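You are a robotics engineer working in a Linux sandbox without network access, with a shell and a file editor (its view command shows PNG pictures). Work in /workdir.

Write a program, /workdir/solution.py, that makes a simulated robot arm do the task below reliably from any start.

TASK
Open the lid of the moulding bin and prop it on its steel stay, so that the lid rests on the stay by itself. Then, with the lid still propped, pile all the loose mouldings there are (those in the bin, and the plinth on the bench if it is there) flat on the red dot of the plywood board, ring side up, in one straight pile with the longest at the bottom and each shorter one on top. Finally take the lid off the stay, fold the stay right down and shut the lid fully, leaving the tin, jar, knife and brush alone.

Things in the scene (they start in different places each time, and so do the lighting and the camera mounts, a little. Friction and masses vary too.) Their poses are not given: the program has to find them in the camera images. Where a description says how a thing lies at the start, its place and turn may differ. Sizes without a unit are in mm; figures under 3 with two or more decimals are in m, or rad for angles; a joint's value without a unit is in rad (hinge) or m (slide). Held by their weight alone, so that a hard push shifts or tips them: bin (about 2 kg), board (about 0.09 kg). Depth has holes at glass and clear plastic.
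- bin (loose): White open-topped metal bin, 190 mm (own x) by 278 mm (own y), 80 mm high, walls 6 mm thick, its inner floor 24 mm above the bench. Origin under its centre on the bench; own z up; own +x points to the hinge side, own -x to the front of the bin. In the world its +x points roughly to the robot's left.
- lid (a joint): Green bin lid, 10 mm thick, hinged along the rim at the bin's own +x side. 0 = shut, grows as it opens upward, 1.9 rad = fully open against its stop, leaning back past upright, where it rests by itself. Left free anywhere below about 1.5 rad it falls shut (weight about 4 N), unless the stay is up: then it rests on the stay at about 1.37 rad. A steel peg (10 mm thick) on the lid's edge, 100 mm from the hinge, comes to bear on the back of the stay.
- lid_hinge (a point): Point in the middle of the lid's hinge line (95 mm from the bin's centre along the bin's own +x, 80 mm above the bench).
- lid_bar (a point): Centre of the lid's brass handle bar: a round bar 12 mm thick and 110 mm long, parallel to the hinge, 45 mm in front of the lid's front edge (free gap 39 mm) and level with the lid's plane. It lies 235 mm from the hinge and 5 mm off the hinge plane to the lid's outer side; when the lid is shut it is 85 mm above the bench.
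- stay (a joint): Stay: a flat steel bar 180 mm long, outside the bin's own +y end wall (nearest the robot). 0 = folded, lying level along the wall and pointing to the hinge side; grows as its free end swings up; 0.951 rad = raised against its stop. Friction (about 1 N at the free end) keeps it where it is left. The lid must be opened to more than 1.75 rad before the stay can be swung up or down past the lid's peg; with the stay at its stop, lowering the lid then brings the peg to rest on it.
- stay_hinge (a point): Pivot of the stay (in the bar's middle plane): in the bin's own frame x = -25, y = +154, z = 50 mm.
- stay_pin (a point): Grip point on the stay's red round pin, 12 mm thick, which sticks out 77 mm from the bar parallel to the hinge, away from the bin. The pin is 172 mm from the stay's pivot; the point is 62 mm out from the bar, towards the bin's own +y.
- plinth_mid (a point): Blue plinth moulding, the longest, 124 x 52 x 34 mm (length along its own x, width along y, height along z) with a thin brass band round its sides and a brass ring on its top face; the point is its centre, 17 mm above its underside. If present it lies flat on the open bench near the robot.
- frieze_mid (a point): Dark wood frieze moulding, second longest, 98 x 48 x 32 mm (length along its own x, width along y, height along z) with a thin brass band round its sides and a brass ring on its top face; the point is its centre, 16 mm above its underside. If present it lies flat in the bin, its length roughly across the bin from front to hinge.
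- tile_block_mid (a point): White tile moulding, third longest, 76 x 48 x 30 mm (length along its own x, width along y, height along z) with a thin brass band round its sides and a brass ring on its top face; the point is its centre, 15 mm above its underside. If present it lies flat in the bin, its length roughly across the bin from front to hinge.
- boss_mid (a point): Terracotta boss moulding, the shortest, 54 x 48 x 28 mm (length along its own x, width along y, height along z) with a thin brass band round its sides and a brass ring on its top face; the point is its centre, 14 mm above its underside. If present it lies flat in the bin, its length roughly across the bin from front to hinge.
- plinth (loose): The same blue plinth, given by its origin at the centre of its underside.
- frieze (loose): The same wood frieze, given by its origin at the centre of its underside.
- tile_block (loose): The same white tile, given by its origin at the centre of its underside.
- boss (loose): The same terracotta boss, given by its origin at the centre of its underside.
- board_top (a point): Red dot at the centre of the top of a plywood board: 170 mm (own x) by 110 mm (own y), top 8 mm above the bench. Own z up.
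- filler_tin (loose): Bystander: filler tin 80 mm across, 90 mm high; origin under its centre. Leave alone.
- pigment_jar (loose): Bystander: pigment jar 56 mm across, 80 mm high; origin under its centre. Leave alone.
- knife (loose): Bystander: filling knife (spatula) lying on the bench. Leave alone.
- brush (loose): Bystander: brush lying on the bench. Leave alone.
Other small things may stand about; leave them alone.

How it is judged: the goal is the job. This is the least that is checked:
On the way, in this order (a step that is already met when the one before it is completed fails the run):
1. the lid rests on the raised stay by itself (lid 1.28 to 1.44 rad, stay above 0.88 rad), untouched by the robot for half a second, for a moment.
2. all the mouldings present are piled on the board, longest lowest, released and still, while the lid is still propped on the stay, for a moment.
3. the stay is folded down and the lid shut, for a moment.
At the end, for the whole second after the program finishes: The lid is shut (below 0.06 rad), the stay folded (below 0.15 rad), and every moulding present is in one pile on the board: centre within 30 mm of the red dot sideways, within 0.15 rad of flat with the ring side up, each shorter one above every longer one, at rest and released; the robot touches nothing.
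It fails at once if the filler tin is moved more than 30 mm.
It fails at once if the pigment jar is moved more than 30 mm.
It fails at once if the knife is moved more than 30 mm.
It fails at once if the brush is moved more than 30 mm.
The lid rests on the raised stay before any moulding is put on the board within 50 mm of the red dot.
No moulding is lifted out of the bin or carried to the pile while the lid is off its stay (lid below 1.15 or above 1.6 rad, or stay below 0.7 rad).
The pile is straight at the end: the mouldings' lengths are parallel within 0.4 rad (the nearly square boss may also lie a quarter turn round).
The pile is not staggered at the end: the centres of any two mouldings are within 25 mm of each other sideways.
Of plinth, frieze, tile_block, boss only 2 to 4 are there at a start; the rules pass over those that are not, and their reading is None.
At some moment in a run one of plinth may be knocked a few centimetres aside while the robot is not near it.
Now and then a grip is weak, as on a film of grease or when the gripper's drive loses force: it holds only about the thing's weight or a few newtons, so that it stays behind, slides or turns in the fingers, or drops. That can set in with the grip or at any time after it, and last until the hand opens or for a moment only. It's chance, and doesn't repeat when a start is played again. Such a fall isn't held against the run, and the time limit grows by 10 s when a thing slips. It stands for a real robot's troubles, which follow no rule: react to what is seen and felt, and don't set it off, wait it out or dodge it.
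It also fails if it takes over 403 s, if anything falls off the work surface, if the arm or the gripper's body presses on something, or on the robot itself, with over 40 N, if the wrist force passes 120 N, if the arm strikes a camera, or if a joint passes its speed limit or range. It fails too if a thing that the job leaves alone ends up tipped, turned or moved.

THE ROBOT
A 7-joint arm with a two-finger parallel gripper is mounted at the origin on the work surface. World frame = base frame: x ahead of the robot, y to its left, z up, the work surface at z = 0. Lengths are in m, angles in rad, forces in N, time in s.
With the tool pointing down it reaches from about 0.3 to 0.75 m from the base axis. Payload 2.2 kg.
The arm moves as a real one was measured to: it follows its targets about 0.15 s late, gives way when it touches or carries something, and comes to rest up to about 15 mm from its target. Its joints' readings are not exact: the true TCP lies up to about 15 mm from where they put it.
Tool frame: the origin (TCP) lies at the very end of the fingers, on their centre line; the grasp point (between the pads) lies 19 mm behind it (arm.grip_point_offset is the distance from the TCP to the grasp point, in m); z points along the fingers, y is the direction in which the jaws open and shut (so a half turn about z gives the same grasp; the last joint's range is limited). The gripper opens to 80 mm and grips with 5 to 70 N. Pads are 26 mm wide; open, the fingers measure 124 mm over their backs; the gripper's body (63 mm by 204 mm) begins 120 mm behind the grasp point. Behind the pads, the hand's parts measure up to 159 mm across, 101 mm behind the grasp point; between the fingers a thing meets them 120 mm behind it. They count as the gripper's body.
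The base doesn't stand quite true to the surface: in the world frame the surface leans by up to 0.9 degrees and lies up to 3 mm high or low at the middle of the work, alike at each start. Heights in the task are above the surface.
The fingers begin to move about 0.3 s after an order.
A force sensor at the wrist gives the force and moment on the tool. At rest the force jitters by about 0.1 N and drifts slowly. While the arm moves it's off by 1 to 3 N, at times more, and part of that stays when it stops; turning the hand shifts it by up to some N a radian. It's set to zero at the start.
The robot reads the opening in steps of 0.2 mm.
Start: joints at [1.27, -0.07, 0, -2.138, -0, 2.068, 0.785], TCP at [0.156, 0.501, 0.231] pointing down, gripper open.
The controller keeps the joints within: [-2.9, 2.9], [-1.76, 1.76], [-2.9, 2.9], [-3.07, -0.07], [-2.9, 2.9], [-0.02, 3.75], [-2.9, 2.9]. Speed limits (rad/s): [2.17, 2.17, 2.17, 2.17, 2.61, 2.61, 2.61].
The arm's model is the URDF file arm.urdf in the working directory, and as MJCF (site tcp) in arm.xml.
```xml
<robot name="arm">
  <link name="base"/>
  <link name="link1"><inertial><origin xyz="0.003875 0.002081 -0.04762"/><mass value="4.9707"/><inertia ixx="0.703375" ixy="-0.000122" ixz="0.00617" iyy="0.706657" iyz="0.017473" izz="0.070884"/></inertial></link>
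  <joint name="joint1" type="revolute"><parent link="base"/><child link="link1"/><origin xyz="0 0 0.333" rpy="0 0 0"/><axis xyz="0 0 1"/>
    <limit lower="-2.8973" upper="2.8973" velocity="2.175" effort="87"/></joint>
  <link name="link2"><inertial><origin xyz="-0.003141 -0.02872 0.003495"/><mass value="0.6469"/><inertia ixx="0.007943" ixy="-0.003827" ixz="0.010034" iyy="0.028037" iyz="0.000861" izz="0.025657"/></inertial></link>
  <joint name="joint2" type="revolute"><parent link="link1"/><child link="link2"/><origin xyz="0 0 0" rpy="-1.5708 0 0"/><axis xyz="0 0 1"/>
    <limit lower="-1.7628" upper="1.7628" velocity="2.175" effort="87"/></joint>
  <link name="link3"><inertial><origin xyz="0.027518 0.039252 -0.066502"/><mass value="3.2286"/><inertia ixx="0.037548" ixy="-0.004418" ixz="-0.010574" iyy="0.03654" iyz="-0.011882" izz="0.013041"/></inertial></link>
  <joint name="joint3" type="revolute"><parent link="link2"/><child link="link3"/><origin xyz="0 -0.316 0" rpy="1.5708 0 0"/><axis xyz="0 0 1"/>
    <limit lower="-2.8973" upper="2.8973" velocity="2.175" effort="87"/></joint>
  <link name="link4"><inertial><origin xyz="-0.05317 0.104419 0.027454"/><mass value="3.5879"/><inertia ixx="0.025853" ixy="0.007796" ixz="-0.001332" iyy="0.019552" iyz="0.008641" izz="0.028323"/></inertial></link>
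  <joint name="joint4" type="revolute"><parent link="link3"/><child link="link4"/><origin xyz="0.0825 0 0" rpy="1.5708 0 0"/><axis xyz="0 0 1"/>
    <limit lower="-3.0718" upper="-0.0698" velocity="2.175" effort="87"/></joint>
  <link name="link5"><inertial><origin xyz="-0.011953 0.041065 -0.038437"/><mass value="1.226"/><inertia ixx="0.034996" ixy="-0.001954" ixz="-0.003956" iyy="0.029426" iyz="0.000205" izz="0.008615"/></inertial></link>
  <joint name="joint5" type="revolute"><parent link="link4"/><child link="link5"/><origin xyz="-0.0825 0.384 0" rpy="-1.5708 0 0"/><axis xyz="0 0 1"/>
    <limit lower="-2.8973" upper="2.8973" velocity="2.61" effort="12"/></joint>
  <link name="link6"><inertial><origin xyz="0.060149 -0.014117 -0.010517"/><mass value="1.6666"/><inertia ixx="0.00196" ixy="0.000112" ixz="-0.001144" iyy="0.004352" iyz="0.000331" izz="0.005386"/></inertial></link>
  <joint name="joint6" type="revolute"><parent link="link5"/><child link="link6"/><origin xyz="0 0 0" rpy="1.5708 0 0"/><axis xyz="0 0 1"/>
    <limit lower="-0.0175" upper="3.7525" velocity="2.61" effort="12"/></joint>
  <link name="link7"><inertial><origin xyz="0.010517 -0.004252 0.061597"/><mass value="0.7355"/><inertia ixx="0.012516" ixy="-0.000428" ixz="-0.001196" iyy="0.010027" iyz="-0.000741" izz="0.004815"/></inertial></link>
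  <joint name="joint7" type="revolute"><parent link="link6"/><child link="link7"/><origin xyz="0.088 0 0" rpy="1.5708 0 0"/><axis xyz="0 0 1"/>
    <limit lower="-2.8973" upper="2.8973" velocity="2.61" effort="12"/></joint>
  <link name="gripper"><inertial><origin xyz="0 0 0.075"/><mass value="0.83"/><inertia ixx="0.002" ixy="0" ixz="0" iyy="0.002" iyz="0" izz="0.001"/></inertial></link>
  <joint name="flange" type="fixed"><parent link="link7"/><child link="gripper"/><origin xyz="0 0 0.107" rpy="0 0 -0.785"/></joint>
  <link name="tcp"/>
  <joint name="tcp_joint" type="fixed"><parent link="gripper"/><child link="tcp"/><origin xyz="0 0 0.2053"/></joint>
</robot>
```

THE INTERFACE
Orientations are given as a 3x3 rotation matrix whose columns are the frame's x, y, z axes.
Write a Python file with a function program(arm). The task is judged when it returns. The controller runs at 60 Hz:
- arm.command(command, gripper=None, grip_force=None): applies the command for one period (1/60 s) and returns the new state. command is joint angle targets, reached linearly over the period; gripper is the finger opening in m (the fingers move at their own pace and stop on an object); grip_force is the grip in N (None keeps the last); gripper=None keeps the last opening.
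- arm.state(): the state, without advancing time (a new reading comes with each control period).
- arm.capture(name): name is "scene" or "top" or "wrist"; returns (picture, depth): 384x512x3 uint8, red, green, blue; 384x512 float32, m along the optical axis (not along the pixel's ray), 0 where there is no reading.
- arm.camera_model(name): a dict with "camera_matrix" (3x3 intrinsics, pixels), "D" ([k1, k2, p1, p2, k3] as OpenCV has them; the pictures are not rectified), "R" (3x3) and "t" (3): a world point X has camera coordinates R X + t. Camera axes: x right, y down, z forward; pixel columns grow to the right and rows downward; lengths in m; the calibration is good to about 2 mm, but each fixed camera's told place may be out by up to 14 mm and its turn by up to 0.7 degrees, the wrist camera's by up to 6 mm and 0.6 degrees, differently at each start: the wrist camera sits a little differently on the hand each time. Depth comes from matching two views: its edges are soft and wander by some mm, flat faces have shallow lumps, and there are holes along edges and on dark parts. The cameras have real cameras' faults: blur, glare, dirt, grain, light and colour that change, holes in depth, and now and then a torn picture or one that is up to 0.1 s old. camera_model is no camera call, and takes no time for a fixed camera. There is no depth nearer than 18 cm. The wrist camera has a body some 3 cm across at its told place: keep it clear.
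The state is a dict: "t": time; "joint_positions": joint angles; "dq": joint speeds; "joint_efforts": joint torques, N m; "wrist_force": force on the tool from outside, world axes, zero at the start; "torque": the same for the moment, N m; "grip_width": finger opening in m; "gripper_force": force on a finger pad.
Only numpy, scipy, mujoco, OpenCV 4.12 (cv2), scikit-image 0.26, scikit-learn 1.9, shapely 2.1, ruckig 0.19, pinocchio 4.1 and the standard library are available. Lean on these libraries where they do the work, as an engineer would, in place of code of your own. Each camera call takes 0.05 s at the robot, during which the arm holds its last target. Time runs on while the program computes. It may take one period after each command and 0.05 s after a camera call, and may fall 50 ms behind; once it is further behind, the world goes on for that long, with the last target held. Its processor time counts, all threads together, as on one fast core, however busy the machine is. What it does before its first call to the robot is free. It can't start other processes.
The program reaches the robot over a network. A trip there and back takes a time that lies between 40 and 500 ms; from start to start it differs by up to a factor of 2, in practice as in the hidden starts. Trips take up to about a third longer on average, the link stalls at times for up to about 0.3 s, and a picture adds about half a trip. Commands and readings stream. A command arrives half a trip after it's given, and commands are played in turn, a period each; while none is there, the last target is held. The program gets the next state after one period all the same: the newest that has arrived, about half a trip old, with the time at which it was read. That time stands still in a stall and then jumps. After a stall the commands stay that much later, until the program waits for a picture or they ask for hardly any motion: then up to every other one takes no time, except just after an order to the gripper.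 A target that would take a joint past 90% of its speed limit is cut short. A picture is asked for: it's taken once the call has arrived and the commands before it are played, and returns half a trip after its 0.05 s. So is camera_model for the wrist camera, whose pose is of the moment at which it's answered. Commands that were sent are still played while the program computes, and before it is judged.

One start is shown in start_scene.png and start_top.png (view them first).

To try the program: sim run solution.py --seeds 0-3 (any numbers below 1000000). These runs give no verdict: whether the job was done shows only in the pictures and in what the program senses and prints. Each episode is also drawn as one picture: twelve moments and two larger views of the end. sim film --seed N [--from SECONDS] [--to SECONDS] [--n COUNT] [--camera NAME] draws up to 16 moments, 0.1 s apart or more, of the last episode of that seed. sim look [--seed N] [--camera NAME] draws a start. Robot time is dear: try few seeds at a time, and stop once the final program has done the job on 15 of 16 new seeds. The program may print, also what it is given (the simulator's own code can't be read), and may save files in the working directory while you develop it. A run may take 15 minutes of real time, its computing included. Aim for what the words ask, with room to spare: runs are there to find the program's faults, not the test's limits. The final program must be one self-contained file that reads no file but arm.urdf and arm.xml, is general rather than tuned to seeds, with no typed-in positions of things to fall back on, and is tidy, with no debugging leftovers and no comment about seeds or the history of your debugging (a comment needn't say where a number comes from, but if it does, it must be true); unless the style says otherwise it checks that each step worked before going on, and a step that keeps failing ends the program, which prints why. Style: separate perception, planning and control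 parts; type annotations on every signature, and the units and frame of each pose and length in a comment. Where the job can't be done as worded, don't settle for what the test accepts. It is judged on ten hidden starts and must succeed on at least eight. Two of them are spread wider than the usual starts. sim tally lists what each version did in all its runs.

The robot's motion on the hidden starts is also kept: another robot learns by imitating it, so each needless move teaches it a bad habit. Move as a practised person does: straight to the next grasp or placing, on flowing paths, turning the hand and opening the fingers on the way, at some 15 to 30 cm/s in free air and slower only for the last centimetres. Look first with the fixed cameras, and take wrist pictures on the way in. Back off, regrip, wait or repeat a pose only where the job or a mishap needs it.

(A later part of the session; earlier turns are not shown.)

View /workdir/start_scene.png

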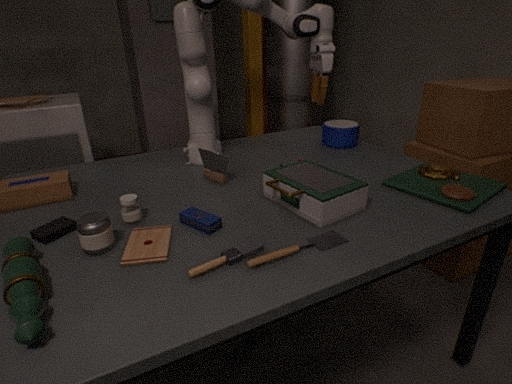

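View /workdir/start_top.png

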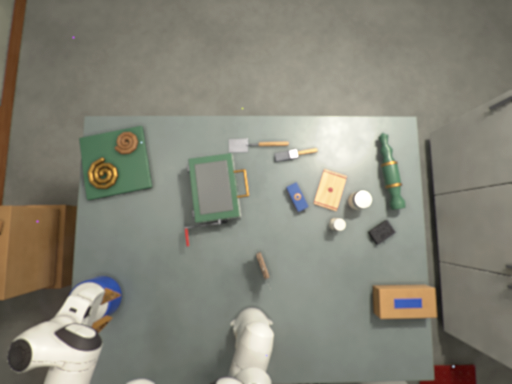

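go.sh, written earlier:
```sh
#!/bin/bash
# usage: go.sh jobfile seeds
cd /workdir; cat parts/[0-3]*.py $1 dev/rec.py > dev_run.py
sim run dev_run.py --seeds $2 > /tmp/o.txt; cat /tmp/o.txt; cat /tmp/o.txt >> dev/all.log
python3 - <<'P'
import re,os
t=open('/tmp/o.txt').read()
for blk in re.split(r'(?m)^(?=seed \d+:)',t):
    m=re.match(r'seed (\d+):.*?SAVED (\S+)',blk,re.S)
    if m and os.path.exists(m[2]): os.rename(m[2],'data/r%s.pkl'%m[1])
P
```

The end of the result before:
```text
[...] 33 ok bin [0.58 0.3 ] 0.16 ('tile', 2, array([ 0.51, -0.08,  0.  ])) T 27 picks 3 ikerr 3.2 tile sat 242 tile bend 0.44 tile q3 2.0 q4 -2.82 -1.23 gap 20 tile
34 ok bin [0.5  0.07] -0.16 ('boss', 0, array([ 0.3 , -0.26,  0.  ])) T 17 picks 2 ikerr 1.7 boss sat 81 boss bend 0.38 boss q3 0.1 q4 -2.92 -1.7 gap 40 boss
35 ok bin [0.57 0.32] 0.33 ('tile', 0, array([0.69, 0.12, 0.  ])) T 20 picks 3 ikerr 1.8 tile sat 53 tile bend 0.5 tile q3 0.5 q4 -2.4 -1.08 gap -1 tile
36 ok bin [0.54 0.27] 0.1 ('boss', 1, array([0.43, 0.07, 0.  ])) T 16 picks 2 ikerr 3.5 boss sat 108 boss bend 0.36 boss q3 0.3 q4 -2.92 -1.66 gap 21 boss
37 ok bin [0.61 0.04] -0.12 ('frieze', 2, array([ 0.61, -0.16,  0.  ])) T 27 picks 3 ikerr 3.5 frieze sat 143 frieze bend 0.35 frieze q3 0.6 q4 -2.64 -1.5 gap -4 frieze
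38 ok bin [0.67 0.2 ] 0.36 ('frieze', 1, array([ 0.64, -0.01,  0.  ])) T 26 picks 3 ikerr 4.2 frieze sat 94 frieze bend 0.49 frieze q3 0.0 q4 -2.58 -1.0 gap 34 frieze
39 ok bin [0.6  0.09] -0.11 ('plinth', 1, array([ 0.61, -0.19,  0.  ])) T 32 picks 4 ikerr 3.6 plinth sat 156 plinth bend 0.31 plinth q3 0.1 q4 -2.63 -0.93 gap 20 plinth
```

```bash
cd /workdir && cat > dev/fault.py <<'E'
# dev only: FAULTS = {(thing, nth grip): seconds after the grip}
_F={'n':{},'at':None,'what':None,'k':0}
_g=Controller.grip
def _grip(s,f):
    w=_g(s,f);k=_F['what'];_F['n'][k]=_F['n'].get(k,0)+1
    d=FAULTS.get((k,_F['n'][k]));_F['at']=None if d is None else _F['k']+int(d*60);_F['w']=w;return w
Controller.grip=_grip
_sw=Job.swing
def _swing(s,l,t): _F['what']=l.name;return _sw(s,l,t)
Job.swing=_swing
_pu=Job.pick_up
def _pick(s,n,g): _F['what']=n if n=='plinth' else 'bin';return _pu(s,n,g)
Job.pick_up=_pick
class _Faulty:
    def __init__(s,a): s.a=a
    def __getattr__(s,n): return getattr(s.a,n)
    def command(s,q,g,f):
        _F['k']+=1
        if _F['at'] is not None and 0<=_F['k']-_F['at']<(14 if _F['w']>0.03 else 30):
            if _F['k']==_F['at']: print('   FAULT',_F['what'],round(s.a.state()['t'],1))
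            g=min(0.08,_F['w']+(0.008 if _F['w']>0.03 else 0.03))
        return s.a.command(q,g,f)
_c0=Controller.__init__
def _c1(s,a): _c0(s,_Faulty(a))
Controller.__init__=_c1
E
cat > dev/fg.sh <<'E'
#!/bin/bash
# usage: fg.sh seed "FAULTS dict"
cd /workdir; (echo; echo "FAULTS=$2"; cat dev/dbg.py dev/fault.py) > /tmp/job.py; dev/go.sh /tmp/job.py $1 | grep -v -e SAVED -e printed
E
chmod +x dev/fg.sh; dev/fg.sh 19 "{('lid',1):0.3,('stay',1):0.2,('bin',1):0.45,('bin',3):1.3,('lid',5):1.8}"
```

```text
seed 19: ran (91.56 s, 1.45 s of it while the program computed)
  peaks (forces smoothed over 0.04 s; joint_speed as a share of its limit): {'wrist_N': 7.08, 'joint_speed': 0.64}
       bin [0.65 0.17 0.  ] -0.12 board [-419.  -15.    4.]
       FAULT lid 7.5
       8.9 s  lost the lid
      20.1 s  in the bin: tile, boss
       FAULT stay 23.4
      38.2 s  the lid rests on the stay
       grasp 38.2 tile [-32.   0.  39.] up [0. 0. 1.] ypr [-0.06  0.    0.1 ] open 0.056 d -2 arm [ 9. 16.] fing 4 over 0 to [ 0.61 -0.25  0.03 -0.23  0.   -0.  ]
       FAULT bin 41.5
      42.5 s  lost the tile
       spot 44.3 tile True moved 86
       ring 0.4
       grasp 44.3 tile [-44.  -5.  39.] up [0. 0. 1.] ypr [ 1.05 -0.    0.  ] open 0.08 d 9 arm [16. 19.] fing 3 over 0 to [ 0.61 -0.25  0.02  1.34  0.    0.  ]
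       grasp 53.2 boss [-32.  78.  39.] up [0. 0. 1.] ypr [-0.12  0.    0.1 ] open 0.056 d 5 arm [12. 19.] fing 2 over 0 to [ 0.61 -0.25  0.05 -0.23  0.   -0.  ]
       FAULT bin 57.9
      59.3 s  lost the boss
       spot 60.8 boss True moved 57
       ring 0.242
       grasp 60.8 boss [-270.   -3.   15.] up [0. 0. 1.] ypr [-0.04 -0.   -0.  ] open 0.06 d 9 arm [40. 40.] fing 5 over 0 to [ 0.61 -0.25  0.05 -0.23  0.   -0.  ]
      67.9 s  the pile is complete
      75.5 s  in the bin: nothing
       FAULT lid 86.7
      89.1 s  the stay is folded and the lid shut
      89.1 s  done
seed 19 drawn, picture: /workdir/pics/film_55_19.png
1 run
```

View /workdir/pics/film_55_19.png

```bash
cd /workdir && dev/fg.sh 20 "{('lid',2):0.1,('plinth',1):0.7,('bin',1):0.85,('bin',3):0.75,('lid',4):0.9}"; dev/fg.sh 7 "{('plinth',1):1.3,('bin',1):1.0,('bin',3):3.0,('stay',2):0.1}"
```

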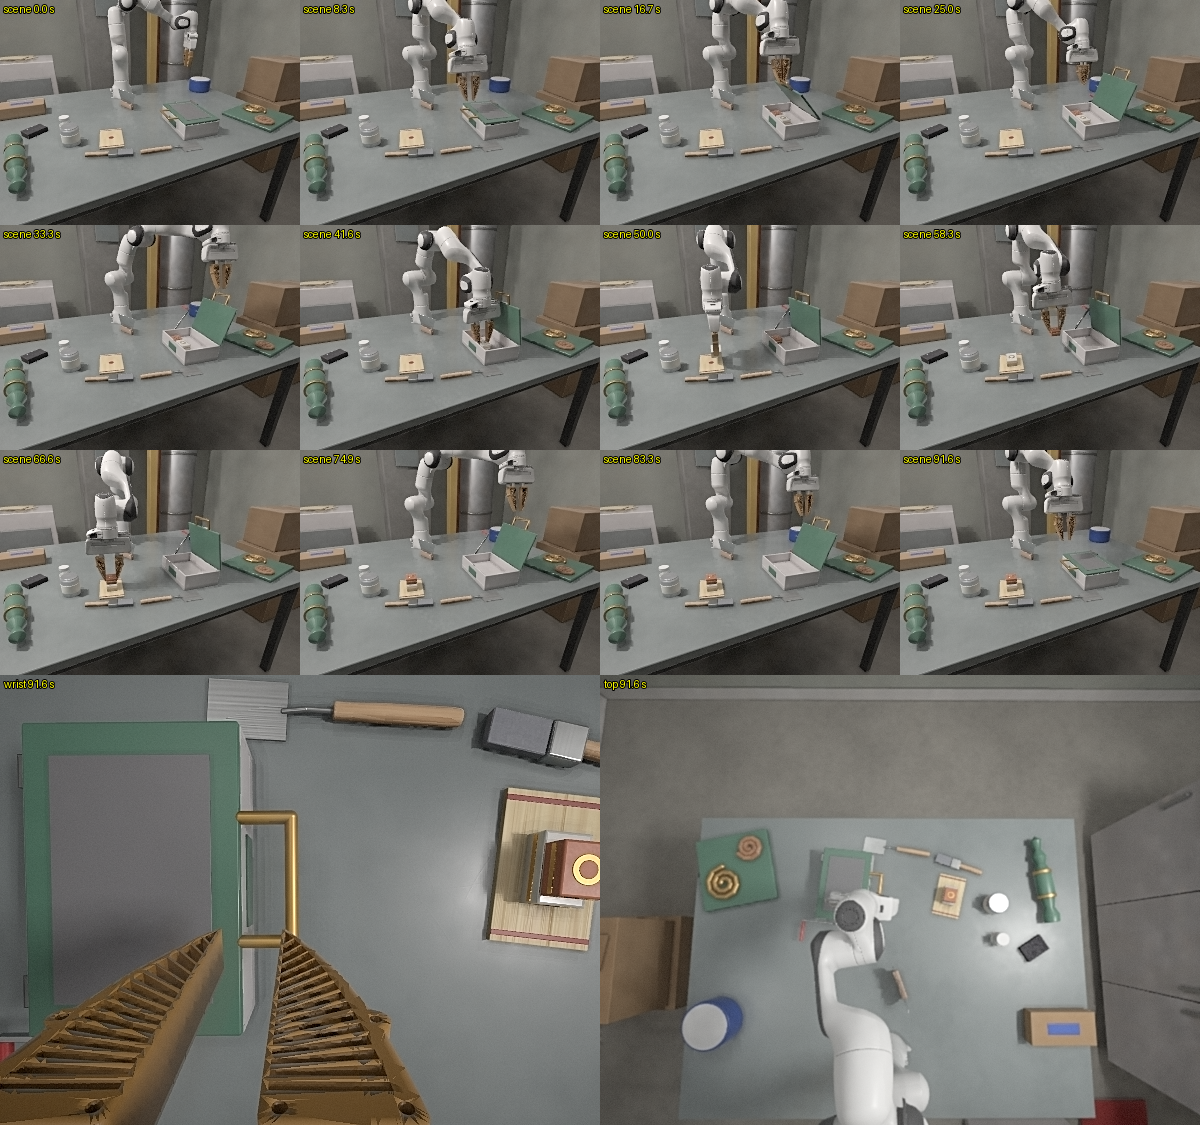

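```text
seed 20: ran (100.04 s, 1.74 s of it while the program computed)
  peaks (forces smoothed over 0.04 s; joint_speed as a share of its limit): {'wrist_N': 12.77, 'joint_speed': 0.69}
       bin [0.64 0.06 0.  ] -0.26 board [-278.  -28.    4.]
      12.4 s  in the bin: frieze, boss
       FAULT lid 21.6
      25.5 s  the lid rests on the stay
       grasp 25.5 plinth [-294.  184.   16.] up [0.02 0.   1.  ] ypr [-0.38  0.   -0.  ] open 0.074 d 9 arm [40. 40.] fing 7 over 0 to [ 0.59 -0.22  0.02  0.29  0.    0.01]
       FAULT plinth 29.3
          misfit 33.2 0.124 wr 0.012 5237
          misfit 35.2 0.124 wr 0.008 6714
      35.2 s  the plinth does not lie right
       spot 35.2 plinth False moved 0
       spot 37.1 plinth True moved 99
       ring 0.791
       grasp 38.8 plinth [-250.   68.   21.] up [-0.02 -0.19  0.98] ypr [ 0.3   0.   -0.19] open 0.064 d 9 arm [40. 40.] fing 6 over 0 to [ 0.59 -0.22  0.02  0.29  0.    0.  ]
       grasp 45.1 frieze [-30. -76.  42.] up [0.02 0.   1.  ] ypr [-0.31  0.    0.15] open 0.056 d 5 arm [14. 24.] fing 1 over 0 to [ 0.59 -0.22  0.06  0.29  0.    0.01]
       FAULT bin 49.0
      50.5 s  lost the frieze
       spot 52.3 frieze True moved 67
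       ring 0.347
       grasp 52.3 frieze [-158.   -4.   16.] up [-0.02  0.01  1.  ] ypr [0.24 0.2  0.01] open 0.06 d 9 arm [40. 40.] fing 5 over 0 to [ 0.59 -0.22  0.05  0.29  0.2   0.01]
       grasp 60.0 boss [-27.  75.  38.] up [0.02 0.   1.  ] ypr [-0.21 -0.    0.15] open 0.056 d 9 arm [15. 22.] fing 1 over 0 to [ 0.59 -0.22  0.08  0.29  0.    0.01]
       FAULT bin 64.0
      65.6 s  lost the boss
       spot 67.3 boss True moved 81
       ring 0.284
       grasp 67.3 boss [-133.   49.   15.] up [0.   0.02 1.  ] ypr [-1.42  0.   -0.02] open 0.056 d 1 arm [40. 40.] fing 4 over 0 to [ 0.59 -0.22  0.09  0.29 -0.01  0.01]
      76.3 s  the pile is complete
      83.3 s  in the bin: nothing
       FAULT lid 93.6
      97.6 s  the stay is folded and the lid shut
      97.6 s  done
seed 20 drawn, picture: /workdir/pics/film_56_20.png
1 run
seed 7: stopped at 217.01 s: the program stopped with an error, or used up its computing time (217.01 s, 4.33 s of it while the program computed)
  peaks (forces smoothed over 0.04 s; joint_speed as a share of its limit): {'wrist_N': 13.45, 'joint_speed': 0.75}
    Traceback (most recent call last):
      File "/workdir/dev_run.py", line 1714, in program
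    OSError: [Errno 27] File too large
       bin [0.56 0.28 0.  ] 0.15 board [-574.   66.    2.]
      11.4 s  in the bin: boss, tile
       spot 34.2 plinth True moved 58
       grasp 34.2 plinth [-463.  245.   14.] up [0.02 0.01 1.  ] ypr [2.84 0.2  0.01] open 0.074 d -2 arm [40. 40.] fing -5 over 26 to [ 0.58 -0.31  0.03  2.32  0.19  0.02]
       FAULT plinth 40.5
       grasp 44.2 tile [-28.  -4.  40.] up [-0.02 -0.    1.  ] ypr [ 0.14 -0.    0.15] open 0.056 d 1 arm [17. 25.] fing 3 over 0 to [ 0.58 -0.31  0.06 -0.82  0.01 -0.02]
       FAULT bin 48.8
      49.8 s  lost the tile
       spot 51.7 tile True moved 51
       ring 0.411
       grasp 51.7 tile [-228.   10.   15.] up [-0.02 -0.    1.  ] ypr [ 0.14  0.   -0.  ] open 0.06 d 9 arm [40. 40.] fing 6 over 0 to [ 0.58 -0.31  0.05 -0.82  0.01 -0.02]
       grasp 61.3 boss [-29. -77.  40.] up [-0.02 -0.    1.  ] ypr [0.16 0.   0.15] open 0.056 d 1 arm [15. 27.] fing 2 over 0 to [ 0.58 -0.31  0.09 -0.82  0.   -0.01]
       FAULT bin 67.8
          misfit 71.0 0.076 wr 0.008 1882
      71.0 s  the tile does not lie right
       spot 72.1 boss True moved 106
       ring -0.003
       grasp 72.1 boss [-493.    9.   13.] up [ 0.02 -0.01 -1.  ] ypr [ 1.25 -0.62  0.02] open 0.062 d 1 arm [40. 40.] fing 3 over 0 to [ 0.58 -0.1   0.03  1.55  0.95  0.03]
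       spot 84.2 tile True moved 107
       ring 0.0
       grasp 84.2 tile [-643.  159.   13.] up [ 0.01 -0.01 -1.  ] ypr [-0.86 -0.3  -0.01] open 0.056 d -2 arm [40. 40.] fing -2 over 0 to [ 0.26 -0.32  0.03 -0.79 -0.3  -0.02]
      88.0 s  lost the tile
       ring -0.0
       grasp 90.3 tile [-643.  158.   12.] up [ 0.01 -0.02 -1.  ] ypr [0.73 0.   0.01] open 0.08 d 9 arm [40. 40.] fing 3 over 0 to [ 0.26 -0.32  0.02  0.79  0.    0.01]
       ring -0.0
       grasp 98.4 tile [-545.  394.   11.] up [ 0.01 -0.02 -1.  ] ypr [-0.8  -0.62 -0.02] open 0.056 d 1 arm [28. 40.] fing 3 over 0 to [ 0.26 -0.32  0.05 -2.35  0.97 -0.01]
       spot 111.5 tile True moved 12
       ring -0.002
       grasp 115.2 tile [-553.  404.   34.] up [1.   0.01 0.01] ypr [-2.5  -0.62 -0.01] open 0.07 d 1 arm [40. 40.] fing 25 over 6 to [ 0.25 -0.32  0.03 -2.35  0.95 -0.01]
       ring 0.408
       grasp 130.5 tile [-548.  396.   11.] up [-0.01  0.    1.  ] ypr [ 0.77 -0.    0.  ] open 0.06 d 5 arm [40. 40.] fing 6 over 0 to [ 0.58 -0.31  0.06  2.33  0.02  0.02]
       ring 0.07
       grasp 144.1 boss [-385.   40.   23.] up [ 0.02 -1.    0.01] ypr [-1.58 -0.62 -0.02] open 0.076 d 1 arm [30. 40.] fing 15 over 0 to [ 0.58 -0.11  0.02 -1.55  0.95 -0.03]
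       ring -0.001
       grasp 155.6 boss [-378.   38.   13.] up [ 0.02 -0.   -1.  ] ypr [1.56 0.62 0.02] open 0.066 d 1 arm [40. 40.] fing 5 over 0 to [ 0.58 -0.11  0.03  1.59 -0.95  0.03]
       ring -0.005
       grasp 169.5 boss [-378.   40.   23.] up [ 0.02 -1.    0.01] ypr [-1.57 -0.62 -0.02] open 0.076 d 1 arm [30. 40.] fing 15 over 0 to [ 0.58 -0.11  0.02 -1.55  0.95 -0.03]
       ring 0.276
       grasp 181.3 boss [-380.   40.   13.] up [0.02 0.   1.  ] ypr [ 0. -0. -0.] open 0.07 d 5 arm [40. 40.] fing 8 over 0 to [ 0.58 -0.31  0.09 -0.82  0.01 -0.02]
     188.9 s  the pile is complete
     197.0 s  in the bin: nothing
       FAULT stay 200.1
     216.1 s  the stay is folded and the lid shut
     216.1 s  done
seed 7 drawn, picture: /workdir/pics/film_57_7.png
1 run
```

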